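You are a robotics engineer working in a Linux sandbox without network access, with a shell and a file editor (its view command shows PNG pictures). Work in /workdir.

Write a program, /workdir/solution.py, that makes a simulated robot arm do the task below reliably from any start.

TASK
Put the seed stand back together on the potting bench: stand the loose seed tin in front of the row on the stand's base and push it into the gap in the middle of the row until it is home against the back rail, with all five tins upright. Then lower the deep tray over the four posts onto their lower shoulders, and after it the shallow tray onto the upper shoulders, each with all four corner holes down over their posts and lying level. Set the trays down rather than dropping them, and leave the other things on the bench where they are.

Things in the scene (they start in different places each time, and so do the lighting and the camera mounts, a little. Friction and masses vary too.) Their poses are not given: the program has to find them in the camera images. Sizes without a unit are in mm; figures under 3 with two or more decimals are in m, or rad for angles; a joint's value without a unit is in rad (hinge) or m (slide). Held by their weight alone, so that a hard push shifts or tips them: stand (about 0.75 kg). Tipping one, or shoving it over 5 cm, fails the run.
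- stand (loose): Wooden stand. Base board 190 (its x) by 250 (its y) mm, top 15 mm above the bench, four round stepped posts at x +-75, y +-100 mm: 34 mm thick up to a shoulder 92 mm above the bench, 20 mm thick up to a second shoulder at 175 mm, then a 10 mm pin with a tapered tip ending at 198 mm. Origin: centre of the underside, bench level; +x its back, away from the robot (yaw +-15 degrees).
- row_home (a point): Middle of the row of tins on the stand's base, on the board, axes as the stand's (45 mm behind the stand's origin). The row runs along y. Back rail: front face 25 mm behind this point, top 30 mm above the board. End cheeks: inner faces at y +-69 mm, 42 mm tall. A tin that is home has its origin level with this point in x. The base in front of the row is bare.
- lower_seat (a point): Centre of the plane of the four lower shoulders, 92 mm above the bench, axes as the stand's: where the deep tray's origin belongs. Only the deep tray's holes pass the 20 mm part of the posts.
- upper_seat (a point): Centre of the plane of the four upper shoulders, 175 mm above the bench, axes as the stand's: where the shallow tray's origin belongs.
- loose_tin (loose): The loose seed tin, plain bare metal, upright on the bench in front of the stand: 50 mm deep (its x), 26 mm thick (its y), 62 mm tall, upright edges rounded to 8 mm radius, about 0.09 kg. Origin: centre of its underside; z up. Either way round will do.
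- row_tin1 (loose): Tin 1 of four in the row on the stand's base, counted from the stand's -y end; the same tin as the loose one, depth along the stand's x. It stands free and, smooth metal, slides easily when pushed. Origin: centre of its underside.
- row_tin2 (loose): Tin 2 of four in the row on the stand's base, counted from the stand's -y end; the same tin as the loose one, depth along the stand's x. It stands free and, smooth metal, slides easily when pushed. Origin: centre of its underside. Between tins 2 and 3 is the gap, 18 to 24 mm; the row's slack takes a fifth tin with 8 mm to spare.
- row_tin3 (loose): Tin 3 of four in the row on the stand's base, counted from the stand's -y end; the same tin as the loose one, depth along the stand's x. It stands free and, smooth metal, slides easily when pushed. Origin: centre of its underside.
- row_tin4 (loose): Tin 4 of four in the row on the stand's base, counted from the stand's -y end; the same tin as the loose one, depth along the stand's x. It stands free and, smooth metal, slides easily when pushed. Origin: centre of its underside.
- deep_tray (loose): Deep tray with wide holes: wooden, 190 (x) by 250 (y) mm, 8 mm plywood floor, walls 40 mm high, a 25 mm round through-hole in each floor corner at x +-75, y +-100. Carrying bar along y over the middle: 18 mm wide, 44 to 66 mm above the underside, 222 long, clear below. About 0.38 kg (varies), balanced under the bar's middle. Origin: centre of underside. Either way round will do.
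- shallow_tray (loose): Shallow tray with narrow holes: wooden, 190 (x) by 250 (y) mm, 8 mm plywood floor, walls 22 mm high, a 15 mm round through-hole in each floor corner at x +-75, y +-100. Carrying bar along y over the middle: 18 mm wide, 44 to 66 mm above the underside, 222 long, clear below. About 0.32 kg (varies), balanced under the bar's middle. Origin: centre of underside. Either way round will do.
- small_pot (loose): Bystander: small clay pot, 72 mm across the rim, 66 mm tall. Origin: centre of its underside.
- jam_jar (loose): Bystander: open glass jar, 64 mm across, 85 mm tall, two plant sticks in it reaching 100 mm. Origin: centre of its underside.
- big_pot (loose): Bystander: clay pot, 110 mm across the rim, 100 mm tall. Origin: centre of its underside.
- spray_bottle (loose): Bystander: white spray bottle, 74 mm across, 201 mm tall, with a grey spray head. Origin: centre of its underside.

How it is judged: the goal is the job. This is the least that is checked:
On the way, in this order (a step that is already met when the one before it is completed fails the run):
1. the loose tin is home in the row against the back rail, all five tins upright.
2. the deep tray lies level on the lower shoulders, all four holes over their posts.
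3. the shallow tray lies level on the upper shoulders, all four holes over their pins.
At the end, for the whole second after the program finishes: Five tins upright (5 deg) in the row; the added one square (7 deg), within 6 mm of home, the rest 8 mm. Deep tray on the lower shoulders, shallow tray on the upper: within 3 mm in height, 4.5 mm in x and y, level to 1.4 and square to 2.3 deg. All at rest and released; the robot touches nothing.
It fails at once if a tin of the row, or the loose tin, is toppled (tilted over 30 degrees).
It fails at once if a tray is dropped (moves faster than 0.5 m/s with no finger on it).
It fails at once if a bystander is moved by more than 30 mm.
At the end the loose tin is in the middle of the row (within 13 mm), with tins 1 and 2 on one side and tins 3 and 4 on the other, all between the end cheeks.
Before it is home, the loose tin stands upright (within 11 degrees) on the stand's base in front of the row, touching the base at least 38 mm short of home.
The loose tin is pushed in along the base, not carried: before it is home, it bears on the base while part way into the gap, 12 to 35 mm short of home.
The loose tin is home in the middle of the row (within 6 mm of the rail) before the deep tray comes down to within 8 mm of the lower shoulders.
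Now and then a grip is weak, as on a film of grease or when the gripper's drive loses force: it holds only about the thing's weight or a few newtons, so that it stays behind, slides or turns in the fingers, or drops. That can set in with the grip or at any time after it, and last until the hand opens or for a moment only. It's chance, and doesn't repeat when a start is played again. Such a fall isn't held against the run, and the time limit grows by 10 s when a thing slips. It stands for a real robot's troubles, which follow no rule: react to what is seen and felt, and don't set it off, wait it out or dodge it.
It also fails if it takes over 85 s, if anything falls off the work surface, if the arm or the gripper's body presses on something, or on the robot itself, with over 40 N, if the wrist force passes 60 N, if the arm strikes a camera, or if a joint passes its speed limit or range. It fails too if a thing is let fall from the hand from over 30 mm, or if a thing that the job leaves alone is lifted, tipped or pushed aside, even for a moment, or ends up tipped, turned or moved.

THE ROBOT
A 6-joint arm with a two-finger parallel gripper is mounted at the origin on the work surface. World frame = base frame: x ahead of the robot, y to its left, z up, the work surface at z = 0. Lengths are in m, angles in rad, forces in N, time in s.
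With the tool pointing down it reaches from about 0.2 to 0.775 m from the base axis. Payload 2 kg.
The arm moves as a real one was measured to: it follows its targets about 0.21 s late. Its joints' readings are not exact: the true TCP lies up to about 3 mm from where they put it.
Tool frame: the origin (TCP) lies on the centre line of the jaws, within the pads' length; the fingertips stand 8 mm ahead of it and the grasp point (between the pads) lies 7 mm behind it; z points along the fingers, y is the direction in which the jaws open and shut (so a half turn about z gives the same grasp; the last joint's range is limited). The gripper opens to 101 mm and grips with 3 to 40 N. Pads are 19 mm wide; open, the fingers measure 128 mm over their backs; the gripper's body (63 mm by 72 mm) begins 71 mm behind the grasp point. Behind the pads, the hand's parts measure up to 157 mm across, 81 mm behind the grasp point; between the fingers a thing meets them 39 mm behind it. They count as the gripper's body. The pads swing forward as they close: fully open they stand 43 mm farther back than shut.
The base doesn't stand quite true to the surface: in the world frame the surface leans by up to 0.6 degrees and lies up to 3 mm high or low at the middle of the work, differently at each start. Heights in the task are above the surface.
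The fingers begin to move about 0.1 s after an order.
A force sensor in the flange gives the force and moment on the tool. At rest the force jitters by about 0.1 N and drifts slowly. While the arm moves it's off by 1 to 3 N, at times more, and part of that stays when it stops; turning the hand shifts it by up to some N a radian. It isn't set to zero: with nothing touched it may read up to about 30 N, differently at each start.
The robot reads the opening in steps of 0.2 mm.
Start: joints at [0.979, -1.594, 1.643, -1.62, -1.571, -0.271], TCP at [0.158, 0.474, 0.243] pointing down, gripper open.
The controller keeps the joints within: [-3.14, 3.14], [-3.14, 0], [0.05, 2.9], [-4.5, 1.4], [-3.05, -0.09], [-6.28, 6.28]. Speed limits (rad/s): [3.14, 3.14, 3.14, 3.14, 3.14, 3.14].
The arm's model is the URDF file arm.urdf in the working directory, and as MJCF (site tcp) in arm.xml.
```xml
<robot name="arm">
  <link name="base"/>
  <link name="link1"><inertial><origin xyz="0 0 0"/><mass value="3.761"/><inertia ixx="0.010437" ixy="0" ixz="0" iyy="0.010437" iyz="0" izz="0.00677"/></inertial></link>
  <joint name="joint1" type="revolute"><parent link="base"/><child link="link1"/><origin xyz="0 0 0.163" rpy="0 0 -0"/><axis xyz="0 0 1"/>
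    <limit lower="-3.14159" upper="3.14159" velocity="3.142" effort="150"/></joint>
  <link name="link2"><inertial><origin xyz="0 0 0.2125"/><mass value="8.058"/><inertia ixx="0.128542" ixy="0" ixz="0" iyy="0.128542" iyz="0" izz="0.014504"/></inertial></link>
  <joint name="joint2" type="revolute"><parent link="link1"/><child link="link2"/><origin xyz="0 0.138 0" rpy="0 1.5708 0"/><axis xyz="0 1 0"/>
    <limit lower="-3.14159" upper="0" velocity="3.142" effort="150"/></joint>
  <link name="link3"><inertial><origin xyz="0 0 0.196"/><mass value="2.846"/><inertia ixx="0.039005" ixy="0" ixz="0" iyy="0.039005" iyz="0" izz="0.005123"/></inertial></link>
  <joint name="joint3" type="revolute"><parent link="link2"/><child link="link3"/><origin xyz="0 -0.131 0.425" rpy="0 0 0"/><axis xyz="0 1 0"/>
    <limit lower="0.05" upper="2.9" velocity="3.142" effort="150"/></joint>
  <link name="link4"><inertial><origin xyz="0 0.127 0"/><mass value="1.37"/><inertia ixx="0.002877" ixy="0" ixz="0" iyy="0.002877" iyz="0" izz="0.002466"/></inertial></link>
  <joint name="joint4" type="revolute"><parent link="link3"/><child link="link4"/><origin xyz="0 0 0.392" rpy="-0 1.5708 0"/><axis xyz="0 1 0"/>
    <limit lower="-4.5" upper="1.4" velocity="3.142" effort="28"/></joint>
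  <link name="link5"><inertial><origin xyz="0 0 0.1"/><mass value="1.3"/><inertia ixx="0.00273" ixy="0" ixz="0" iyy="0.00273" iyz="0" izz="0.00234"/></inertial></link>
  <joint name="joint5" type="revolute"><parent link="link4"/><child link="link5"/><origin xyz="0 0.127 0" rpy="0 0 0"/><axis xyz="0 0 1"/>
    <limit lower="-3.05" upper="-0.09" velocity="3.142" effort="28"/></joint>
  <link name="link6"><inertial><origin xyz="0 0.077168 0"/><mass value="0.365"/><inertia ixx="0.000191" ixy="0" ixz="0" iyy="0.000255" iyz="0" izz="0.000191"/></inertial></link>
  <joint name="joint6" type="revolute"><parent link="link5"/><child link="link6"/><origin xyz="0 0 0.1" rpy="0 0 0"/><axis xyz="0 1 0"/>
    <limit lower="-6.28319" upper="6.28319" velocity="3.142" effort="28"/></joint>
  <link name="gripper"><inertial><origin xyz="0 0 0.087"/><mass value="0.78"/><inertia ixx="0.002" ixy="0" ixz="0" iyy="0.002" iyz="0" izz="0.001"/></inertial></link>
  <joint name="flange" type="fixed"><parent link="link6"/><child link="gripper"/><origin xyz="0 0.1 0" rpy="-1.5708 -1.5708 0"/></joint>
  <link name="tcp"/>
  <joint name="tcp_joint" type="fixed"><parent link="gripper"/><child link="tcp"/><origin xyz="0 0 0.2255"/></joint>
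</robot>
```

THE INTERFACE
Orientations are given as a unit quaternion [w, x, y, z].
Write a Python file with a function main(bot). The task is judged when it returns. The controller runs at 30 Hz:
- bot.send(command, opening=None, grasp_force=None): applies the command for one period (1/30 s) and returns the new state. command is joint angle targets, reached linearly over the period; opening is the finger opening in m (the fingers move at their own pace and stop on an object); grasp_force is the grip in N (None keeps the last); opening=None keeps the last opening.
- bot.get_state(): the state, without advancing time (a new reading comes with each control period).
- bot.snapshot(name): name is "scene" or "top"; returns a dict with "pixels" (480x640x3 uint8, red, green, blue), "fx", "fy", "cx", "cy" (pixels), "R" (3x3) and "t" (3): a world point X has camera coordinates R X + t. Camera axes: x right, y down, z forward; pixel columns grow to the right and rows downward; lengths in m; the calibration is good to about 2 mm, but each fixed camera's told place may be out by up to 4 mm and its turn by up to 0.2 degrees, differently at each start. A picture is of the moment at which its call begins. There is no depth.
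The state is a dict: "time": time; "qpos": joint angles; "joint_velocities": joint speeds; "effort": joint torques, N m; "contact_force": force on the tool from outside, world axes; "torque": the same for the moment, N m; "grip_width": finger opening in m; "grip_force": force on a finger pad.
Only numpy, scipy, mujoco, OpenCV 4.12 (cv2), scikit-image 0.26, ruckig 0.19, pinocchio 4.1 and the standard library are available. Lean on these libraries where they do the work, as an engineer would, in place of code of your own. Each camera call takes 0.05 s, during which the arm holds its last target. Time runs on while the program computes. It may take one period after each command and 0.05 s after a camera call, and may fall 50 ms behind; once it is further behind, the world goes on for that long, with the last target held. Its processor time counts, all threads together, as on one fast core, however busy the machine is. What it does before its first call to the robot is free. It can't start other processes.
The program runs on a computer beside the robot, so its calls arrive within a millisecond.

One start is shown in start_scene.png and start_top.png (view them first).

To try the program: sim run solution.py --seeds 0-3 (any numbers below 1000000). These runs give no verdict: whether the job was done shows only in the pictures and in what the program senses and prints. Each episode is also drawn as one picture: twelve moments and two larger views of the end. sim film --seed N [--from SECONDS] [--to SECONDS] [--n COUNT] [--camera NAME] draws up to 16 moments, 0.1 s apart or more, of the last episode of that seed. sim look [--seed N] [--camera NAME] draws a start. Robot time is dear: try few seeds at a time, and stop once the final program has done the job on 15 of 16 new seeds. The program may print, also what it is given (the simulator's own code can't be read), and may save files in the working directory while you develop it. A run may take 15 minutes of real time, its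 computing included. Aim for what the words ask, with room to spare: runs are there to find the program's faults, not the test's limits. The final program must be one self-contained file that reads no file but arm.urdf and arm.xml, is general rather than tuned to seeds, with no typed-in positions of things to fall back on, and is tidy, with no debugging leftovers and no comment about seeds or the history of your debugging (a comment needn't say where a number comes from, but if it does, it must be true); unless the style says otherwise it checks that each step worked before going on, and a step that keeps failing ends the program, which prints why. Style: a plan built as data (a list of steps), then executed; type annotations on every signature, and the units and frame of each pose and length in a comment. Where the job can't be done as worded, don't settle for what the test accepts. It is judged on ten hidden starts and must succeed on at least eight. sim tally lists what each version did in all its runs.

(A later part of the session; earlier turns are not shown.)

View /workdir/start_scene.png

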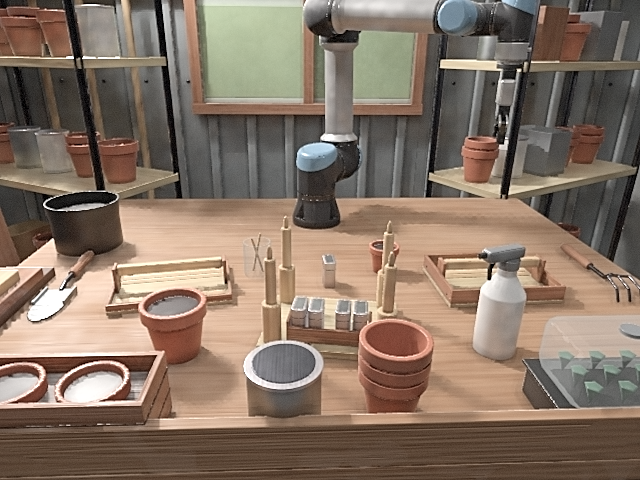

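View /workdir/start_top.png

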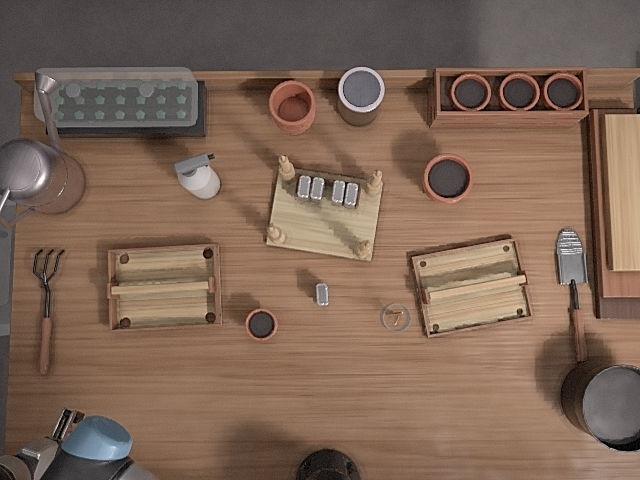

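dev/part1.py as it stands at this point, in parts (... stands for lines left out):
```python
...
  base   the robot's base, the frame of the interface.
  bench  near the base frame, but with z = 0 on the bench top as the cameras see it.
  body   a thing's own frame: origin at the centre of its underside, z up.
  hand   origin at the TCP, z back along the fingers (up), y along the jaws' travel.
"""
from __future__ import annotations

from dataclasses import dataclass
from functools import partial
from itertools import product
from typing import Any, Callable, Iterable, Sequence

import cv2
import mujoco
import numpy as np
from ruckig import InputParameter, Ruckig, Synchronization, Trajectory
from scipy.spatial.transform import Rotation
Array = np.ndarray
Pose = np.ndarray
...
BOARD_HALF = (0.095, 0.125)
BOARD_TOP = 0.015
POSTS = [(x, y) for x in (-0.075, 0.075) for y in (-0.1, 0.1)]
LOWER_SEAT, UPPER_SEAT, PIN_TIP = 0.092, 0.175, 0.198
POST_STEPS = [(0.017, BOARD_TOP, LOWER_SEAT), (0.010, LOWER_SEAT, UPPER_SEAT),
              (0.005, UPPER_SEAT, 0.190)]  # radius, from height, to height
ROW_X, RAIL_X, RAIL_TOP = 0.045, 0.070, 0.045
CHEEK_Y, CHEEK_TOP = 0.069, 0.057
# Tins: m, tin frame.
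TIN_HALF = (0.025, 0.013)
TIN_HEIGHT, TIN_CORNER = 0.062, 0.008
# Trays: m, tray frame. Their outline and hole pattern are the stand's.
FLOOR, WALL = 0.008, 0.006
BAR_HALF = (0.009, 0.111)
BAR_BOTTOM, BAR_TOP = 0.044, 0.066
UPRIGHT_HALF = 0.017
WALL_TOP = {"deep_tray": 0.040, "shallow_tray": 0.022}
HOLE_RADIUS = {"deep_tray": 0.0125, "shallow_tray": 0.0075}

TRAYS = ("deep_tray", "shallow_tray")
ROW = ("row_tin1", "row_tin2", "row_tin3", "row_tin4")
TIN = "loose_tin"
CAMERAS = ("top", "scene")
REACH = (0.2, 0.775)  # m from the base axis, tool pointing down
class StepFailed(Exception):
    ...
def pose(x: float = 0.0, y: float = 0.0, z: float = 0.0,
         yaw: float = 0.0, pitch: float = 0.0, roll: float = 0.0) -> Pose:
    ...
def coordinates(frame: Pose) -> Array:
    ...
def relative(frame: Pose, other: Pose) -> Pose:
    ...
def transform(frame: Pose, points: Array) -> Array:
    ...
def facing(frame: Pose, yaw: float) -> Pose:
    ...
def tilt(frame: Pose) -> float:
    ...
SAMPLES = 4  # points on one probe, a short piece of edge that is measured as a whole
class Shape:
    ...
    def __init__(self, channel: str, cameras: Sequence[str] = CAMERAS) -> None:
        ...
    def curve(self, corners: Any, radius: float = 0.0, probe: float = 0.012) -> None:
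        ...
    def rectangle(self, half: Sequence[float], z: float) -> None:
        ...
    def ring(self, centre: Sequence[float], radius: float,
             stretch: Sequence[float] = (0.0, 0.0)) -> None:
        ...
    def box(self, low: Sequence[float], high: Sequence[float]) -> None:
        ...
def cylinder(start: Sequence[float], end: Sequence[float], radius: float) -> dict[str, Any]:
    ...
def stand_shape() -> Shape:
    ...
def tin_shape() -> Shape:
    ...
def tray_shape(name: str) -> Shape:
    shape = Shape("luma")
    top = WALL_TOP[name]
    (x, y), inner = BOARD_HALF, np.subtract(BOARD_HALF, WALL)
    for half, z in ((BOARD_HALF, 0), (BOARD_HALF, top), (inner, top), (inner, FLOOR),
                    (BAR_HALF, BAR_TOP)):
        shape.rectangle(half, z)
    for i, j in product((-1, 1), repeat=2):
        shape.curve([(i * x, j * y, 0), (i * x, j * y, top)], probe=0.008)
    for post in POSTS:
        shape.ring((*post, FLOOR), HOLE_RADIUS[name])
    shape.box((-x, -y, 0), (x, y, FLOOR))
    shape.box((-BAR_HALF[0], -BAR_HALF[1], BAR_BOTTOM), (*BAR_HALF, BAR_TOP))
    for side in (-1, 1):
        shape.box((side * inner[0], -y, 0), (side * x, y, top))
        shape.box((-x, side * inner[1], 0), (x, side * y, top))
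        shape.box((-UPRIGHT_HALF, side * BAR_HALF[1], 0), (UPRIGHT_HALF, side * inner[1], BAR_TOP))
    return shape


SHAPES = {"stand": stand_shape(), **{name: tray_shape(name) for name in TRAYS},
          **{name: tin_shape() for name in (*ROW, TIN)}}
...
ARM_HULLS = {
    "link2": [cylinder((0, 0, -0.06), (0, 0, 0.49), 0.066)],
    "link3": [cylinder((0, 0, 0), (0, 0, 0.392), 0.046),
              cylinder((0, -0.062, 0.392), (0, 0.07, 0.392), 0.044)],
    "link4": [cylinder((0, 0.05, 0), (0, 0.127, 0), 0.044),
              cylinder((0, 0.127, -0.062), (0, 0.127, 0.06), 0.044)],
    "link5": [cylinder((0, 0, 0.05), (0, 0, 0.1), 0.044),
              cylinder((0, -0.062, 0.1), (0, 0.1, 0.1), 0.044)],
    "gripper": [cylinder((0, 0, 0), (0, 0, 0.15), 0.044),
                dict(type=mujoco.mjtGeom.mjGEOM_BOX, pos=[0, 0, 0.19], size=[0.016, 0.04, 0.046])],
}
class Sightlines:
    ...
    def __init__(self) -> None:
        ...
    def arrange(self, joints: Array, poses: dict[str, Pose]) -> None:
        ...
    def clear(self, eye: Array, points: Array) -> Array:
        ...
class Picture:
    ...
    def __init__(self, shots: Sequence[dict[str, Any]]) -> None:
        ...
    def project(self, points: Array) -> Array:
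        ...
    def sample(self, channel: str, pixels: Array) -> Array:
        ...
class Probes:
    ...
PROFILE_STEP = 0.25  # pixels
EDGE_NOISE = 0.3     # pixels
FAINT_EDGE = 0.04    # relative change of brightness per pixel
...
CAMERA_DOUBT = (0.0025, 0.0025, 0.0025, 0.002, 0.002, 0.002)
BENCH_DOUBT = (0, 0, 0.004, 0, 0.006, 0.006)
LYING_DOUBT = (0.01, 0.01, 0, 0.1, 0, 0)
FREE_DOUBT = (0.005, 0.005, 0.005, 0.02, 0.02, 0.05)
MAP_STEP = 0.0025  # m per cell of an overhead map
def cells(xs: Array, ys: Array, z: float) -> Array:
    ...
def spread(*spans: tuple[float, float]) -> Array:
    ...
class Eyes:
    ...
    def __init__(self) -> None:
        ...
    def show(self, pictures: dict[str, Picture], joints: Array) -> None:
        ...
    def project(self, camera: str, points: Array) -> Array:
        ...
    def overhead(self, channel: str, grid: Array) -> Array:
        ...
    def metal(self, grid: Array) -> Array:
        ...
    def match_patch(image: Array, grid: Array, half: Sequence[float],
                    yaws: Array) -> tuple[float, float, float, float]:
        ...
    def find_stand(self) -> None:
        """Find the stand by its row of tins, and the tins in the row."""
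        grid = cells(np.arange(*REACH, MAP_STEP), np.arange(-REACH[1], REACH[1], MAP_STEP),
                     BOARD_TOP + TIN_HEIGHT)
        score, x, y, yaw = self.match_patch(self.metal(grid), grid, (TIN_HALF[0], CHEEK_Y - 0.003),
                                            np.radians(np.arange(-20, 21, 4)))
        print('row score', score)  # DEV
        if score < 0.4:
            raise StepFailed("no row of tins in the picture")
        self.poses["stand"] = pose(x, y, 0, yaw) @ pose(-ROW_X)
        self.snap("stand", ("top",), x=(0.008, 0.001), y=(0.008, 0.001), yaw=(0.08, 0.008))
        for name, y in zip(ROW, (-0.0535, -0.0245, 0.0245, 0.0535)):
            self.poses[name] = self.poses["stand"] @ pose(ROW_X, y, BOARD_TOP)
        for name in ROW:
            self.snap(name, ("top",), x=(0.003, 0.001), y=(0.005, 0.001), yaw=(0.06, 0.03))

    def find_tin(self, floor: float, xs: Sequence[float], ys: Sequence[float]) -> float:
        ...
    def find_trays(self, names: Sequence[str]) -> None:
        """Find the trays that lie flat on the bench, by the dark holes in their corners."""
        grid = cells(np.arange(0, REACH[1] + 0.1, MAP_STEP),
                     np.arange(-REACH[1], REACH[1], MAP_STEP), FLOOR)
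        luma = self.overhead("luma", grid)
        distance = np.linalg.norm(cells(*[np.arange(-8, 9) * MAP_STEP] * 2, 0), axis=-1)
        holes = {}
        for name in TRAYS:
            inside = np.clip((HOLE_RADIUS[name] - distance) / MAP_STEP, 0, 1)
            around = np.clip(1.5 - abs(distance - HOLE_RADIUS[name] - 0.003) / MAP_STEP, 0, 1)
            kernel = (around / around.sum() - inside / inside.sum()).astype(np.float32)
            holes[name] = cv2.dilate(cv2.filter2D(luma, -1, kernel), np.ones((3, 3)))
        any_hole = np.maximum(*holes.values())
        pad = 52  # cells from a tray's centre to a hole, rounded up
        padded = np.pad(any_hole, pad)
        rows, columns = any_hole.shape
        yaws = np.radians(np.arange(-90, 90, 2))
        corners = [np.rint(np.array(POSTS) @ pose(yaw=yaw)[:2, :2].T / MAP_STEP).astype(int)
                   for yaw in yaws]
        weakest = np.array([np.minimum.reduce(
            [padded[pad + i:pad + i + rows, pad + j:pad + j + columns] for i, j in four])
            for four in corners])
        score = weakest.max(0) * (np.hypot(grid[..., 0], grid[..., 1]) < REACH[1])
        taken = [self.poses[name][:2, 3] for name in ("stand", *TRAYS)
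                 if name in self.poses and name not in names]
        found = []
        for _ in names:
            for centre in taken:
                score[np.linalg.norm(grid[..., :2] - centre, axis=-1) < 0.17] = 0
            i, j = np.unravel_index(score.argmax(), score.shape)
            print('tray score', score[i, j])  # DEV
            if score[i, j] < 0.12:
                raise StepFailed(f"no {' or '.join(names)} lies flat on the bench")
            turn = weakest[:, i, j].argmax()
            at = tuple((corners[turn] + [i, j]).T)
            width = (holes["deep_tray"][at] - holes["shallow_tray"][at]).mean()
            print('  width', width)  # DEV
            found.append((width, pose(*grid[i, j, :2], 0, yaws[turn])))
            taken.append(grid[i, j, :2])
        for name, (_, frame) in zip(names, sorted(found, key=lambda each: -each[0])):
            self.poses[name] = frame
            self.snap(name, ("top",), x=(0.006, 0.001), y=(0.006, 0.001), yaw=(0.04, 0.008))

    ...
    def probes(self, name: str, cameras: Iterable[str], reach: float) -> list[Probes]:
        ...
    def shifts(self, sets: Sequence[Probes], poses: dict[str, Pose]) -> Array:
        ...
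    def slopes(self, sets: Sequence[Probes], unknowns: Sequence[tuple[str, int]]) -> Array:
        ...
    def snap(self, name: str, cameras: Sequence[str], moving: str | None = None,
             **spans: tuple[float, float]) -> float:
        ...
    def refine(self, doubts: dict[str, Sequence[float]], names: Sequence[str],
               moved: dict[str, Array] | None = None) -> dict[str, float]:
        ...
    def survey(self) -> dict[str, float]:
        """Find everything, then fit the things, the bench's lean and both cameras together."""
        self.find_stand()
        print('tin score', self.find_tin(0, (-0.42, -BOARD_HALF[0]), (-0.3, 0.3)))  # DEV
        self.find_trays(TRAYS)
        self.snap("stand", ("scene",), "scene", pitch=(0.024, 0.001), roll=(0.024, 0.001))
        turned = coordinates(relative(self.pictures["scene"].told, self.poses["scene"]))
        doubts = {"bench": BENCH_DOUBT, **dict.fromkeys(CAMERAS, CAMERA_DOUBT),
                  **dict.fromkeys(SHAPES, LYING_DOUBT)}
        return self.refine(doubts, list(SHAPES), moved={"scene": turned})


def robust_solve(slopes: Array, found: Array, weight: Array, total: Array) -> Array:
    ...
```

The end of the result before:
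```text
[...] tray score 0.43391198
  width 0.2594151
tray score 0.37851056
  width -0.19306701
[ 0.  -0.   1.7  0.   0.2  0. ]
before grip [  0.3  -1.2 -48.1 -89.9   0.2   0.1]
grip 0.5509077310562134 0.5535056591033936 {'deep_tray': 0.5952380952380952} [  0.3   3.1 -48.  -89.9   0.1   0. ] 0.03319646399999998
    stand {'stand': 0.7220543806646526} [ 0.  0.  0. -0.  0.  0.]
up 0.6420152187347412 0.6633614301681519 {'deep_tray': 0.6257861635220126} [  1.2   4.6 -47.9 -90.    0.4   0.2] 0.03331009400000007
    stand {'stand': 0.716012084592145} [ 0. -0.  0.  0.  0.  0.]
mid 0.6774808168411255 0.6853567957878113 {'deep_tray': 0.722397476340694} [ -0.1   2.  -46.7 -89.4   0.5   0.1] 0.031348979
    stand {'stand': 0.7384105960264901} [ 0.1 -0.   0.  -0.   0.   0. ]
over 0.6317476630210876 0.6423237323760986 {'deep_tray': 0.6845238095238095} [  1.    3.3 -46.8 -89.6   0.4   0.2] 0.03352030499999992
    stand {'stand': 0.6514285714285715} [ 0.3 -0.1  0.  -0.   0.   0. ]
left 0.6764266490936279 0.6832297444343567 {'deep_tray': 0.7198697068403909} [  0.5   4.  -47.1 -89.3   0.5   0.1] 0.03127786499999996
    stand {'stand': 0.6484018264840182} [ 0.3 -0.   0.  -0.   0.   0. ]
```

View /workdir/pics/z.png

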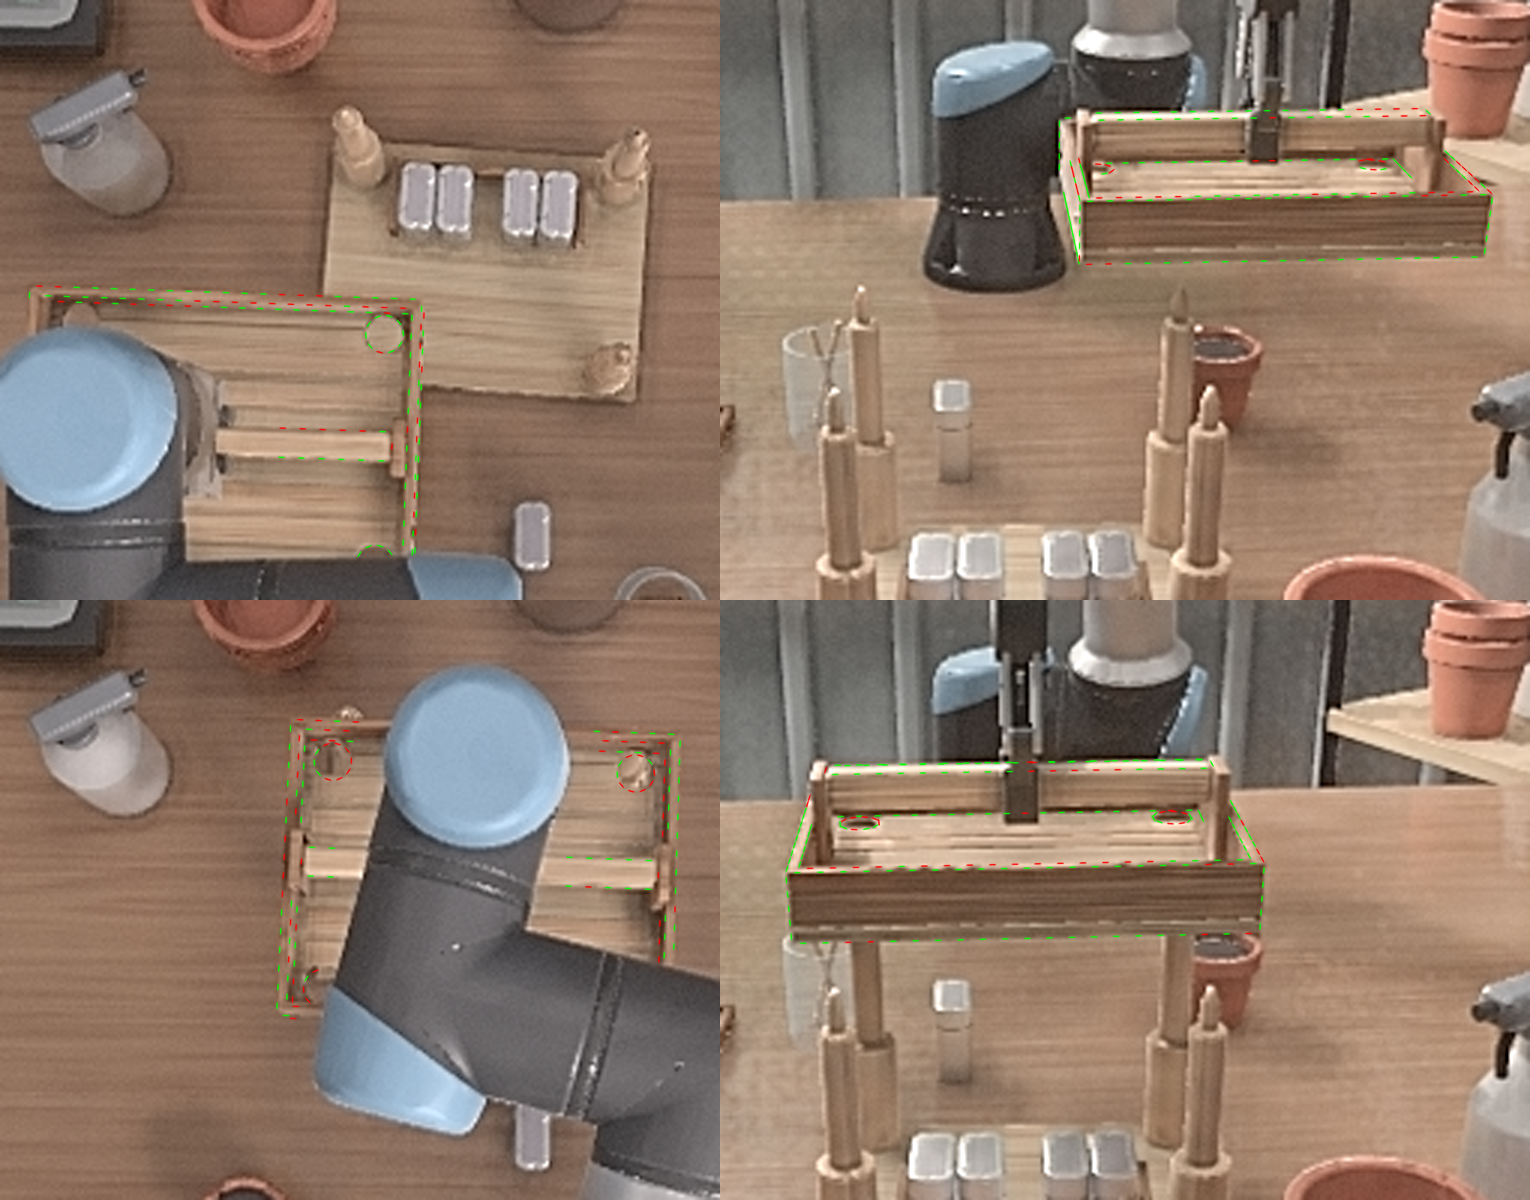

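```bash
cd /workdir; python - <<'E'
s=open('/workdir/dev/part1.py').read()
s=s.replace('''(inner, FLOOR),
                    (BAR_HALF, BAR_TOP)):
        shape.rectangle(half, z)
''','''(inner, FLOOR)):
        shape.rectangle(half, z)
    shape.rectangle((BAR_HALF[0] - BEVEL, BAR_HALF[1]), BAR_TOP)
''').replace("UPRIGHT_HALF = 0.017\n","BEVEL = 0.001  # the bar's top face looks this much narrower on each side\nUPRIGHT_HALF = 0.017\n")
s=s.replace("from dataclasses import","from collections import deque\nfrom dataclasses import")
s=s.replace("        print('row score', score)  # DEV\n","").replace("            print('tray score', score[i, j])  # DEV\n","").replace("            print('  width', width)  # DEV\n","")
s=s.replace("""        print('tin score', self.find_tin(0, (-0.42, -BOARD_HALF[0]), (-0.3, 0.3)))  # DEV
""","""        if self.find_tin(0, (-0.42, -BOARD_HALF[0]), (-0.3, 0.3)) < 0.6:
            raise StepFailed("no tin stands in front of the stand")
""")
open('/workdir/dev/part1.py','w').write(s)
E
cat > dev/part2.py <<'E'


# ---------------------------------------------------------------- moving

PERIOD = 1 / 30
LEAD = 0.12  # s by which commands run ahead of the path, against the arm's lag
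TOOL = pose(roll=np.pi)  # the robot's tool frame in the hand frame


@dataclass(frozen=True)
class Pace:
    speed: float         # m/s
    acceleration: float  # m/s^2


FREE, CARRY, NEAR = Pace(0.6, 2.0), Pace(0.35, 0.9), Pace(0.15, 0.8)
SLIDE, FEEL = Pace(0.04, 0.4), Pace(0.012, 0.3)


class Arm:
    """Straight moves of the hand (base frame), the jaws, and the wrist force."""

    def __init__(self, bot: Any) -> None:
        self.model = mujoco.MjModel.from_xml_path("arm.xml")
        self.data = mujoco.MjData(self.model)
        self.bot = bot
        self.state = bot.get_state()
        self.joints = np.array(self.state["qpos"])  # the path's present point: rad
        self.trail = deque([self.joints], maxlen=5)  # and its last few
        self.forces = deque([np.array(self.state["contact_force"])], maxlen=6)  # N, base frame
        self.zero = self.forces[0]
        self.opening, self.squeeze = self.state["grip_width"], 40.0
        self.held_width: float | None = None

    @property
    def hand(self) -> Pose:
        """Where the hand has been sent (base frame)."""
        return self.forward(self.joints)

    def forward(self, joints: Array) -> Pose:
        """The hand's pose (base frame) at `joints` (rad)."""
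        self.data.qpos[:] = joints
        mujoco.mj_kinematics(self.model, self.data)
        tool = np.eye(4)
        tool[:3, :3], tool[:3, 3] = self.data.site_xmat[0].reshape(3, 3), self.data.site_xpos[0]
        return tool @ TOOL

    def inverse(self, hand: Pose) -> Array:
        """The joints (rad) nearest the present ones that put the hand at `hand` (base frame)."""
        joints, jacobian = self.joints.copy(), np.zeros((6, 6))
        for _ in range(3):
            now = self.forward(joints)
            mujoco.mj_comPos(self.model, self.data)
            mujoco.mj_jacSite(self.model, self.data, jacobian[:3], jacobian[3:], 0)
            turn = Rotation.from_matrix(hand[:3, :3] @ now[:3, :3].T).as_rotvec()
            joints += np.linalg.solve(jacobian, np.r_[hand[:3, 3] - now[:3, 3], turn])
        low, high = self.model.jnt_range.T
        if ((joints < low + 0.02) | (joints > high - 0.02)).any() \
                or np.abs(joints - self.joints).max() > 2.8 * PERIOD:
            raise StepFailed("the move is beyond the joints' range or speed")
        return joints

    def tick(self, joints: Array) -> None:
        """Advance the path to `joints` (rad) in one period, and mind what is held."""
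        command = joints + (joints - self.joints) * LEAD / PERIOD
        self.joints = joints
        self.trail.append(joints)
        self.state = self.bot.send(command, opening=self.opening, grasp_force=self.squeeze)
        self.forces.append(np.array(self.state["contact_force"]))
        if self.held_width is not None and self.state["grip_width"] < self.held_width - 0.005:
            self.held_width = None
            raise StepFailed("it slipped out of the fingers")

    def wait(self, seconds: float) -> None:
        for _ in range(round(seconds / PERIOD)):
            self.tick(self.joints)

    def tare(self) -> None:
        """Come to rest and take the force there as zero."""
        self.wait(0.4)
        self.zero = np.mean(self.forces, 0)

    def force(self) -> Array:
        """The force on the hand since the last tare (N, base frame), lightly smoothed."""
        return np.mean(list(self.forces)[-2:], 0) - self.zero

    def move(self, goals: Sequence[Pose], pace: Pace, blend: float = 0.0,
             until: Callable[[], bool] | None = None) -> bool:
        """Move the hand through `goals` (base frame), rounding each corner from `blend` m
        before it. If `until` comes true, go back to where that began and return True."""
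        points = np.array([coordinates(each) for each in (self.hand, *goals)])
        points[:, 3] = np.unwrap(points[:, 3])
        path = points[:1]
        overlap = 0  # periods for which the next leg runs together with the last
        for leg in np.diff(points, axis=0):
            offsets = straight_leg(leg, pace)
            start = len(path) - min(overlap, len(offsets))
            path = np.r_[path, np.tile(path[-1], (start + len(offsets) - len(path), 1))]
            path[start:] += offsets
            overlap = int((np.linalg.norm((offsets - leg)[:, :3], axis=1) < blend).sum())
        for point in path[1:]:
            self.tick(self.inverse(pose(*point)))
            if until is not None and until():
                self.joints = self.trail[0]
                self.trail.extend([self.joints] * len(self.trail))
                return True
        for _ in range(4 if until is not None else 0):
            self.tick(self.joints)
            if until():
                self.joints = self.trail[0]
                return True
        return False

    def open(self, width: float) -> None:
        """Open the jaws to `width` (m) and wait for them."""
        self.held_width, self.opening = None, width
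        for _ in range(45):
            if abs(self.state["grip_width"] - width) < 0.003:
                return
            self.wait(PERIOD)
        raise StepFailed("the jaws are blocked")

    def grip(self, width: float, squeeze: float) -> None:
        """Close the jaws with `squeeze` N on something that should be `width` m wide."""
        self.opening, self.squeeze = 0.0, squeeze
        self.wait(0.2)
        for _ in range(20):
            before = self.state["grip_width"]
            self.wait(0.1)
            if before - self.state["grip_width"] < 0.0003:
                break
        if abs(self.state["grip_width"] - width) > 0.004:
            raise StepFailed(f"the jaws stopped at {self.state['grip_width'] * 1000:.0f} mm")
        self.held_width = self.state["grip_width"]


def straight_leg(leg: Array, pace: Pace) -> Array:
    """A jerk-limited move by `leg` (x, y, z in m, three angles in rad): an offset per period."""
    request = InputParameter(6)
    request.current_position, request.target_position = [0.0] * 6, leg.tolist()
    request.max_velocity = [pace.speed] * 3 + [1.4] * 3
    request.max_acceleration = [pace.acceleration] * 3 + [4.0] * 3
    request.max_jerk = [8 * limit for limit in request.max_acceleration]
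    request.synchronization = Synchronization.Phase
    trajectory = Trajectory(6)
    Ruckig(6).calculate(request, trajectory)
    times = np.arange(1, int(trajectory.duration / PERIOD) + 2) * PERIOD
    return np.array([trajectory.at_time(min(time, trajectory.duration))[0] for time in times])


# ---------------------------------------------------------------- the job

CRUISE = 0.29       # m, bench frame: the TCP's height in free travel, over everything
TIN_GRIP = pose(z=0.035)                  # the hand in the tin frame
TRAY_GRIP = pose(z=0.044, yaw=np.pi / 2)  # the hand in the tray frame
TIN_OPENING, TRAY_OPENING = 0.048, 0.050
TIN_SPOT_X = ROW_X - 2 * TIN_HALF[0] - 0.012  # m, stand frame: where the tin is stood
# The hand in a frame on the leading bottom edge of the shut pads, leaning back so that
# nothing else of it meets the tins.
PUSHER = pose(pitch=np.radians(-10)) @ pose(-0.0095, 0, 0.008)
PUSH_HEIGHT = BOARD_TOP + 0.017  # m, stand frame: below the top of the back rail
CARRY_HEIGHT = 0.23  # m, bench frame: a carried tray's underside, over posts and bottle
SEATS = {"deep_tray": LOWER_SEAT, "shallow_tray": UPPER_SEAT}
# Sideways offsets (m, stand frame) to try in turn when a tray catches on the posts.
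NUDGES = [(0.0, 0.0), (0.002, 0.0), (-0.002, 0.0), (0.0, 0.002), (0.0, -0.002),
          (0.003, 0.003), (-0.003, -0.003), (0.003, -0.003), (-0.003, 0.003)]


def raised(frame: Pose, height: float) -> Pose:
    """`frame` moved straight up or down to z = `height` (m, same frame)."""
    return pose(z=height - frame[2, 3]) @ frame


def log(job, *a):  # DEV
    print('%5.1f' % job.arm.state['time'], *[np.round(coordinates(x) * ([1e3] * 3 + [57.3] * 3), 1).tolist() if isinstance(x, np.ndarray) and x.shape == (4, 4) else np.round(x, 2).tolist() if isinstance(x, (np.ndarray, float)) else x for x in a])  # DEV


class Job:
    """The actions and checks of the plan. Poses are in the bench frame unless noted."""

    def __init__(self, bot: Any) -> None:
        self.eyes = Eyes()
        self.arm = Arm(bot)
        self.poses = self.eyes.poses
        self.bench = pose()  # the bench frame in the base frame, as the arm finds it
        self.support: dict[str, float] = {}
        self.tin_placed: Pose | None = None  # where the arm last let go of the tin

    @property
    def hand(self) -> Pose:
        return relative(self.bench, self.arm.hand)

    def on_stand(self, name: str) -> Array:
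        """Where a thing is in the stand frame: x, y, z (m), yaw, pitch, roll (rad)."""
        return coordinates(facing(relative(self.poses["stand"], self.poses[name]), 0))

    def move(self, goals: Sequence[Pose], pace: Pace, blend: float = 0.0,
             until: Callable[[], bool] | None = None) -> bool:
        return self.arm.move([self.bench @ goal for goal in goals], pace, blend, until)

    def resisted(self, direction: Array, limit: float) -> Callable[[], bool]:
        """A test for more than `limit` N against a move along `direction` (bench frame)."""
        return lambda: -self.arm.force() @ direction > limit

    def lower(self, goal: Pose, pace: Pace, limit: float = 3.0) -> bool:
        """Move the hand down to `goal`; True if it met more than `limit` N on the way."""
        return self.move([goal], pace, until=self.resisted(np.array([0, 0, -1]), limit))

    def travel(self, goal: Pose) -> None:
        """Take the empty hand up, across, and down to `goal`."""
        self.move([raised(self.hand, CRUISE), raised(goal, CRUISE), goal], FREE, 0.025)

    def look(self) -> None:
        """Take fresh pictures; the arm must be at rest."""
        shots = {camera: [self.arm.bot.snapshot(camera)] for camera in CAMERAS}
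        self.eyes.show({camera: Picture(each) for camera, each in shots.items()},
                       self.arm.state["qpos"])

    def measure_stand(self) -> None:
        """Follow the stand, which may have been nudged."""
        before = self.poses['stand']  # DEV
        self.eyes.snap("stand", CAMERAS, x=(0.012, 0.001), y=(0.008, 0.001), yaw=(0.04, 0.008))
        support = self.eyes.refine({"stand": LYING_DOUBT}, ["stand"])["stand"]
        log(self, 'stand moved', relative(before, self.poses['stand']), support)  # DEV
        if support < 0.4:
            raise StepFailed("the stand is not where it was")

    # The survey.

    def survey(self) -> None:
        self.look()
        self.support = self.eyes.survey()
        self.bench = self.poses["bench"]
        log(self, 'bench', self.bench, 'stand', self.poses['stand'], 'tin', self.poses[TIN])  # DEV

    def check_survey(self) -> None:
        for name, share in self.support.items():
            if share < 0.4:
                raise StepFailed(f"the edges of {name} are not in the pictures")

    # The tin.

    def gap_y(self) -> float:
        """The line to push along (m, stand frame): mid-gap, as far as the slack allows."""
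        middle = (self.on_stand("row_tin2")[1] + self.on_stand("row_tin3")[1]) / 2
        return float(np.clip(middle, -0.003, 0.003))

    def stand_back(self) -> None:
        """Draw the hand up and out between the front posts, and look at the row."""
        stand = self.poses["stand"]
        self.move([raised(self.hand, 0.125), stand @ pose(-0.17, 0, 0.125)], FREE, 0.015)
        self.arm.wait(0.2)
        self.look()
        self.measure_stand()

    def stand_tin(self) -> None:
        """Pick the tin up, wherever it stands, and stand it on the board facing the gap."""
        stand, heading = self.poses["stand"], coordinates(self.poses["stand"])[3]
        tin = facing(self.poses[TIN], heading)
        grip, on_board = tin @ TIN_GRIP, tin[2, 3] > BOARD_TOP / 2
        self.arm.opening = TIN_OPENING
        if self.hand[2, 3] > 0.2:
            self.travel(raised(grip, 0.125))
        self.move([raised(grip, 0.125), grip @ pose(z=0.045)], FREE, 0.015)
        self.arm.tare()
        if self.lower(grip, NEAR, 8.0):
            raise StepFailed("the fingers came down on the tin")
        self.arm.grip(2 * TIN_HALF[1], 20.0)
        log(self, 'tin gripped', self.arm.state['grip_width'] * 1e3)  # DEV
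        spot = stand @ pose(TIN_SPOT_X, self.gap_y(), BOARD_TOP)
        hover = spot @ pose(z=0.004)
        if on_board:
            way = [tin @ pose(z=0.004), hover]
        else:
            height = BOARD_TOP + 0.012
            way = [raised(tin, height), stand @ pose(-0.125, 0, height), raised(spot, height), hover]
        self.move([each @ TIN_GRIP for each in way], NEAR, 0.006)
        self.arm.tare()
        if not self.lower(spot @ pose(z=-0.005) @ TIN_GRIP, FEEL, 2.0):
            log(self, 'no touch')  # DEV
        self.tin_placed = self.hand @ np.linalg.inv(TIN_GRIP)
        log(self, 'tin set', relative(stand, self.tin_placed), self.arm.force())  # DEV
        self.arm.wait(0.1)
        self.arm.open(TIN_OPENING)

    def locate_tin(self) -> None:
        """Find the upright tin on the board or, failing that, on the bench."""
        front = -BOARD_HALF[0]
        for floor, xs, ys in ((BOARD_TOP, (front - 0.03, ROW_X - TIN_HALF[0]), (-0.11, 0.11)),
                              (0.0, (-0.42, front + 0.02), (-0.3, 0.3))):
            score = self.eyes.find_tin(floor, xs, ys)
            log(self, 'tin score', score)  # DEV
            if score > 0.6 and self.eyes.refine({TIN: LYING_DOUBT}, [TIN])[TIN] > 0.6:
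                return
        raise StepFailed("the loose tin is not to be seen standing upright")

    def check_tin_stands(self) -> None:
        """The tin must face the gap. How far it is from where the jaws centred it is the
        sideways error between arm and cameras, which is taken out from here on."""
        self.stand_back()
        self.locate_tin()
        x, y, z, yaw = self.on_stand(TIN)[:4]
        error = relative(self.tin_placed, self.poses[TIN])[1, 3]
        log(self, 'tin stands', relative(self.poses['stand'], self.poses[TIN]), 'gap', self.gap_y() * 1e3, 'error', error * 1e3)  # DEV
        if abs(error) < 0.012:
            self.bench = self.bench @ pose(*(-error * self.tin_placed[:3, 1]))
        if z < BOARD_TOP / 2 or abs(x - TIN_SPOT_X) > 0.01 or abs(yaw) > 0.06 \
                or abs(y - self.gap_y()) > 0.0015:
            raise StepFailed(f"the tin stands {(y - self.gap_y()) * 1000:+.1f} mm off the gap")

    def recover_tin(self) -> None:
        if self.arm.opening == 0:
            self.arm.open(TIN_OPENING)
            self.move([raised(self.hand, CRUISE), pose(0.3, 0.25, CRUISE)], FREE, 0.02)
            self.arm.wait(0.2)
            self.look()
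            self.locate_tin()

    def push_tin(self) -> None:
        """Push the tin along the board with the shut fingertips until the rail stops it."""
        stand, y = self.poses["stand"], self.gap_y()

        def behind(x: float) -> Pose:
            """The hand's pose that touches the tin when that is at `x` (m, stand frame)."""
            return stand @ pose(x - TIN_HALF[0], y, PUSH_HEIGHT) @ PUSHER

        self.arm.opening, self.arm.squeeze = 0.0, 20.0
        start = behind(self.on_stand(TIN)[0] - 0.014)
        self.move([raised(start, 0.1), start], CARRY, 0.02)
        self.arm.tare()
        ahead = stand[:3, 0]
        jam = self.move([behind(ROW_X - 0.009)], SLIDE, until=self.resisted(ahead, 6.0))
        log(self, 'slid', jam, self.arm.force())  # DEV
        hit = self.move([behind(ROW_X + 0.008)], FEEL, until=self.resisted(ahead, 4.0))
        log(self, 'pushed', hit, relative(behind(ROW_X), self.hand), self.arm.force())  # DEV
        self.move([pose(*(-0.012 * ahead)) @ self.hand], NEAR)

    def check_row(self) -> None:
        """Five lids must lie side by side at the rail, the added one square in the middle."""
        self.stand_back()
        stand = self.poses["stand"]
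        for name, place in zip((*ROW, TIN), (-2, -1, 1, 2, 0)):
            self.poses[name] = stand @ pose(ROW_X - 0.001, place * 0.0275, BOARD_TOP)
        self.poses[TIN] = self.poses[TIN] @ pose(-0.025)
        self.eyes.snap(TIN, CAMERAS, x=(0.028, 0.001), y=(0.004, 0.001), yaw=(0.09, 0.03))
        for name in ROW:
            self.eyes.snap(name, CAMERAS, x=(0.008, 0.001), y=(0.004, 0.001), yaw=(0.09, 0.03))
        support = self.eyes.refine(dict.fromkeys((*ROW, TIN), LYING_DOUBT), (*ROW, TIN))
        log(self, 'row', *[(np.round(self.on_stand(n)[[0, 1, 3]] * [1e3, 1e3, 57.3], 1).tolist(), round(support[n], 2)) for n in support])  # DEV
        for name, share in support.items():
            x, _, _, yaw = self.on_stand(name)[:4]
            if share < 0.4:
                raise StepFailed(f"{name} is not to be seen upright in the row")
            if ROW_X - x > (0.003 if name == TIN else 0.006) or (name == TIN and abs(yaw) > 0.09):
                raise StepFailed(f"{name} is {(ROW_X - x) * 1000:.0f} mm short of home "
                                 f"and turned {np.degrees(yaw):.0f} degrees")

    # The trays.

    def measure_tray(self, name: str, expected: Pose) -> float:
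        """Look for a tray near `expected`. Returns the share of its edges that were found."""
        self.look()
        self.poses[name] = expected
        a = self.eyes.snap(name, CAMERAS, x=(0.008, 0.001), y=(0.008, 0.001), z=(0.006, 0.001))
        b = self.eyes.snap(name, CAMERAS, y=(0.003, 0.001), z=(0.003, 0.001), yaw=(0.01, 0.005),
                       roll=(0.06, 0.006))
        support = self.eyes.refine({name: FREE_DOUBT}, [name])[name]
        log(self, name, relative(self.poses['stand'], self.poses[name]), a, b, support)  # DEV
        return support

    def measure_grip(self, name: str, grip: Pose) -> Pose:
        """The hand's pose in the frame of the tray it holds, believed to be `grip`."""
        self.arm.tare()
        if self.measure_tray(name, self.hand @ np.linalg.inv(grip)) < 0.45:
            raise StepFailed("the tray does not hang where the hand took it")
        return relative(self.poses[name], self.hand)

    def seat_tray(self, name: str) -> None:
        """Carry a tray over the posts, line it up by sight and lower it onto its shoulders."""
        tray = facing(self.poses[name], coordinates(self.poses["stand"])[3])
        grip = TRAY_GRIP
        self.arm.opening = TRAY_OPENING
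        self.travel(tray @ pose(z=0.04) @ grip)
        self.arm.tare()
        if self.lower(tray @ grip, NEAR, 8.0):
            raise StepFailed("the fingers came down on the bar")
        self.arm.grip(2 * BAR_HALF[0], 40.0)
        log(self, 'tray gripped', self.arm.state['grip_width'] * 1e3)  # DEV

        def over_posts(height: float, nudge: Sequence[float] = (0.0, 0.0)) -> Pose:
            """The hand's pose that holds the tray at `height` (m, stand frame)."""
            return self.poses["stand"] @ pose(*nudge, height) @ grip

        self.move([raised(tray, CARRY_HEIGHT) @ grip, over_posts(CARRY_HEIGHT),
                   over_posts(PIN_TIP + 0.014)], CARRY, 0.015)
        for _ in range(4):
            grip = self.measure_grip(name, grip)
            offset = self.on_stand(name)
            self.move([over_posts(PIN_TIP + 0.004)], NEAR)
            if np.abs(offset[:2]).max() < 0.001 and np.abs(offset[3:]).max() < 0.008:
                break
        for nudge in NUDGES:
            self.arm.tare()
            caught = self.lower(over_posts(UPPER_SEAT + 0.004, nudge), Pace(0.025, 0.3))
            caught = caught or self.lower(over_posts(UPPER_SEAT - 0.004, nudge), FEEL)
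            if not caught and name == "deep_tray":
                caught = self.lower(over_posts(LOWER_SEAT + 0.005, nudge), Pace(0.07, 0.4), 6.0)
                caught = caught or self.lower(over_posts(LOWER_SEAT - 0.004, nudge), FEEL)
            height = (self.hand @ np.linalg.inv(grip))[2, 3]
            log(self, 'lowered', nudge, caught, height * 1e3, self.arm.force())  # DEV
            if height < SEATS[name] + 0.003:
                break
            self.move([raised(self.hand, self.hand[2, 3] + 0.004)], NEAR)
        else:
            raise StepFailed("the tray will not go down over the posts")
        self.arm.wait(0.1)
        self.arm.open(TRAY_OPENING)
        self.move([raised(self.hand, max(CRUISE - 0.05, self.hand[2, 3] + 0.06))], FREE)

    def check_tray(self, name: str) -> None:
        self.arm.wait(0.1)
        support = self.measure_tray(name, self.poses["stand"] @ pose(z=SEATS[name]))
        self.measure_stand()
        offset = self.on_stand(name) - [0, 0, SEATS[name], 0, 0, 0]
        if support < 0.45 or (np.abs(offset) > [0.004, 0.004, 0.003, 0.035, 0.02, 0.02]).any():
            raise StepFailed("the tray does not lie level on its shoulders")

    def recover_tray(self, name: str) -> None:
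        self.arm.open(TRAY_OPENING)
        self.move([raised(self.hand, CRUISE + 0.05), pose(0.2, 0.3, CRUISE + 0.05, 1.5)], FREE, 0.02)
        self.arm.wait(0.2)
        self.look()
        self.eyes.find_trays([name])
        self.eyes.refine({name: LYING_DOUBT}, [name])


# ---------------------------------------------------------------- the plan

@dataclass(frozen=True)
class Step:
    title: str
    act: Callable[[Job], None]
    check: Callable[[Job], None]
    recover: Callable[[Job], None] | None = None  # makes ready for the next try
    tries: int = 3


PLAN = [
    Step("find the things on the bench", Job.survey, Job.check_survey),
    Step("stand the loose tin in front of the gap", Job.stand_tin, Job.check_tin_stands,
         Job.recover_tin, tries=5),
    Step("push the tin home", Job.push_tin, Job.check_row),
    *(Step(f"seat the {name.replace('_', ' ')}", partial(Job.seat_tray, name=name),
           partial(Job.check_tray, name=name), partial(Job.recover_tray, name=name))
      for name in TRAYS),
]


def carry_out(job: Job, step: Step) -> bool:
    """Try a step until its check passes; False if it never does."""
    for attempt in range(1, step.tries + 1):
        try:
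            if attempt > 1 and step.recover is not None:
                step.recover(job)
            step.act(job)
            step.check(job)
        except StepFailed as reason:
            print(f"{job.arm.state['time']:5.1f} s  {step.title}, try {attempt}: {reason}")
        else:
            print(f"{job.arm.state['time']:5.1f} s  {step.title}: done")
            return True
    return False


def main(bot: Any) -> None:
    job = Job(bot)
    for step in PLAN:
        if not carry_out(job, step):
            print(f"Giving up: could not {step.title}.")
            return
    print("The seed stand is back together.")
E
cat > dev/tail.py <<'E'


_main = main
def main(bot):
    import pickle, time, traceback
    class Rec:
        def __init__(s): s.log=[]; s.shots=[]
        def get_state(s): return bot.get_state()
        def send(s,c,opening=None,grasp_force=None):
            st=bot.send(c,opening=opening,grasp_force=grasp_force); s.log.append((c,opening,grasp_force,st)); return st
        def snapshot(s,n):
            st=bot.get_state(); r=bot.snapshot(n); s.shots.append((n,st,r)); return r
    r=Rec()
    try: _main(r)
    except Exception: print(traceback.format_exc())
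    finally:
        f='data/run_%d.pk'%(time.time_ns()//1000%10**10); print('REC',f); pickle.dump((r.log,r.shots),open(f,'wb'))
E
cat > dev/go.sh <<'E'
#!/bin/bash
cd /workdir; cat dev/part1.py dev/part2.py > dev/sol.py; cat dev/sol.py dev/tail.py > dev/trial.py
sim run dev/trial.py --seeds $1 | tee /tmp/out.txt; cat /tmp/out.txt >> data/all.txt
awk '/^seed [0-9]+:/{s=$2;sub(":","",s)} /REC/{system("mv "$2" data/s"s".pk")}' /tmp/out.txt
E
chmod +x dev/go.sh; dev/go.sh 0-1
```

```text
seed 0: ran (67.13 s, 0.49 s of it while the program computed)
  peaks (forces smoothed over 0.04 s; joint_speed as a share of its limit): {'wrist_N': 13.46, 'joint_speed': 0.68}
  printed:
      0.0 bench [-0.0, -0.0, 3.1, 0.0, -0.0, 0.3] stand [646.9, -20.6, 0.0, -14.0, 0.0, 0.0] tin [426.7, -52.0, 0.0, 8.2, 0.0, 0.0]
      0.0 s  find the things on the bench: done
      4.5 tin gripped 25.63
      7.7 tin set [-17.0, 0.0, 15.8, 0.0, 0.0, 0.0] [-0.32, 0.17, 3.54]
      9.3 stand moved [0.2, 0.0, 0.0, -0.0, 0.0, 0.0] 0.73
      9.3 s  stand the loose tin in front of the gap, try 1: loose_tin is out of sight
     12.8 s  stand the loose tin in front of the gap, try 2: the jaws stopped at -0 mm
     15.4 tin score 0.68
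     19.0 tin gripped 25.63
     20.7 no touch
     20.7 tin set [-17.0, -0.0, 10.0, 0.0, 0.0, 0.0] [0.69, 0.2, 0.35]
     22.3 stand moved [-0.0, -0.0, 0.0, -0.0, 0.0, 0.0] 0.73
     22.3 tin score 0.63
     22.3 tin stands [-17.7, 2.1, 15.0, 0.9, 0.0, 0.0] gap -0.0 error 2.11
     22.3 s  stand the loose tin in front of the gap, try 3: the tin stands +2.1 mm off the gap
     24.9 tin gripped 25.63
     26.1 tin set [-17.0, -0.0, 15.4, 0.0, 0.0, 0.0] [-0.54, -0.38, 3.9]
     27.7 stand moved [0.0, 0.0, 0.0, 0.0, 0.0, 0.0] 0.73
     27.7 tin score 0.64
     27.7 tin stands [-17.1, 0.0, 15.0, 1.1, 0.0, 0.0] gap -0.01 error 0.05
     27.7 s  stand the loose tin in front of the gap: done
     31.4 slid False [-0.15, 0.26, -0.36]
     32.3 pushed True [-0.4, 0.0, 0.1, 0.0, 0.0, 0.0] [-5.15, 1.5, 1.98]
     34.0 stand moved [1.0, -0.0, 0.0, -0.1, 0.0, 0.0] 0.75
     34.0 row ([44.4, -52.6, 2.4], 0.71) ([44.2, -24.9, 2.1], 0.82) ([44.4, 28.5, 0.2], 0.82) ([44.6, 54.4, -0.5], 1.0) ([44.5, 1.5, 1.4], 0.82)
     34.0 s  push the tin home: done
     38.6 tray gripped 17.09
     41.6 deep_tray [1.0, -0.9, 210.8, -0.1, -0.6, -0.0] 0.67 0.67 0.62
     42.4 deep_tray [-0.2, 0.0, 202.7, 0.2, 0.5, -0.1] 0.67 0.67 0.66
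     43.2 deep_tray [-0.1, 0.1, 202.0, -0.0, 0.0, -0.0] 0.68 0.68 0.68
     48.1 lowered (0.0, 0.0) True 92.25 [-1.69, 0.2, 5.69]
     49.3 deep_tray [-0.8, -0.3, 92.1, 0.0, -0.1, -0.0] 0.63 0.63 0.66
     49.3 stand moved [0.0, 0.0, 0.0, 0.0, 0.0, 0.0] 0.65
     49.3 s  seat the deep tray: done
     52.8 tray gripped 17.09
     53.3 s  seat the shallow tray, try 1: it slipped out of the fingers
     58.9 tray gripped 17.09
     62.0 shallow_tray [0.4, 0.0, 211.5, 0.0, 0.3, 0.3] 0.67 0.67 0.69
     64.6 lowered (0.0, 0.0) True 175.85 [-0.09, 0.08, 4.17]
     65.7 shallow_tray [-0.3, -0.2, 175.5, 0.2, 0.2, 0.1] 0.62 0.63 0.66
     65.7 stand moved [0.1, 0.1, 0.0, -0.1, 0.0, 0.0] 0.49
     65.7 s  seat the shallow tray: done
    The seed stand is back together.
    REC data/run_8295564817.pk
seed 1: stopped at 43.71 s: the force at the wrist passed 60 N (43.71 s, 0.53 s of it while the program computed)
  peaks (forces smoothed over 0.04 s; joint_speed as a share of its limit): {'wrist_N': 60.28, 'joint_speed': 0.71}
  printed:
      0.0 bench [0.0, -0.0, 0.6, 0.0, 0.4, 0.1] stand [639.5, 45.6, 0.0, 12.8, 0.0, 0.0] tin [435.0, -25.9, 0.0, 28.0, 0.0, 0.0]
      0.0 s  find the things on the bench: done
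      4.5 tin gripped 25.63
      7.5 tin set [-17.0, -0.1, 15.8, 0.0, 0.0, -0.0] [-2.37, -0.16, 6.07]
      9.1 stand moved [0.0, -0.0, 0.0, 0.0, 0.0, 0.0] 0.76
      9.1 tin score 0.62
      9.1 tin stands [-20.0, 7.2, 15.0, 0.4, 0.0, 0.0] gap -0.07 error 7.23
      9.1 s  stand the loose tin in front of the gap, try 1: the tin stands +7.2 mm off the gap
     11.7 tin gripped 25.63
     12.9 tin set [-17.0, -0.1, 15.4, -0.0, -0.0, 0.0] [-0.91, 0.33, 4.41]
     14.5 stand moved [0.0, -0.0, 0.0, 0.0, 0.0, 0.0] 0.76
     14.5 tin score 0.69
     14.5 tin stands [-16.3, -0.4, 15.0, 0.8, 0.0, 0.0] gap -0.07 error -0.37
     14.5 s  stand the loose tin in front of the gap: done
     18.2 slid False [-0.07, 0.0, 0.21]
     19.2 pushed True [0.4, 0.0, -0.1, 0.0, 0.0, 0.0] [-4.48, -1.43, 1.64]
     20.9 stand moved [1.3, -0.1, 0.0, -0.0, 0.0, 0.0] 0.75
     20.9 row ([42.9, -54.1, -0.7], 1.0) ([43.6, -28.4, -0.8], 0.71) ([44.0, 25.9, -2.7], 0.94) ([43.0, 53.3, -1.6], 1.0) ([33.4, -2.1, 0.4], 0.59)
     20.9 s  push the tin home, try 1: loose_tin is 12 mm short of home and turned 0 degrees
     23.5 slid False [-0.18, -0.21, -0.22]
     24.4 pushed True [0.4, -0.0, -0.1, 0.0, 0.0, -0.0] [-4.82, -0.91, 1.61]
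     26.1 stand moved [1.3, -0.1, 0.0, -0.0, 0.0, 0.0] 0.76
     26.1 row ([42.4, -54.0, -0.6], 0.94) ([43.8, -29.5, 6.3], 0.82) ([43.8, 25.9, -2.2], 1.0) ([42.6, 53.4, -1.8], 0.94) ([43.8, -0.8, 0.6], 0.65)
     26.1 s  push the tin home: done
     30.2 tray gripped 17.09
     33.2 deep_tray [-0.9, -0.7, 212.9, 0.1, 0.3, -0.0] 0.75 0.74 0.71
     38.4 lowered (0.0, 0.0) True 93.05 [-0.72, -0.05, 7.58]
     39.6 deep_tray [-3.7, 1.4, 90.4, -0.4, 0.1, 0.2] 0.71 0.71 0.61
     39.6 stand moved [0.8, -0.4, 0.0, -0.1, 0.0, 0.0] 0.65
     39.6 s  seat the deep tray, try 1: the tray does not lie level on its shoulders
    REC data/run_8251250077.pk
seed 0 drawn, picture: /workdir/pics/film_11_0.png
seed 1 drawn, picture: /workdir/pics/film_11_1.png
2 run
```

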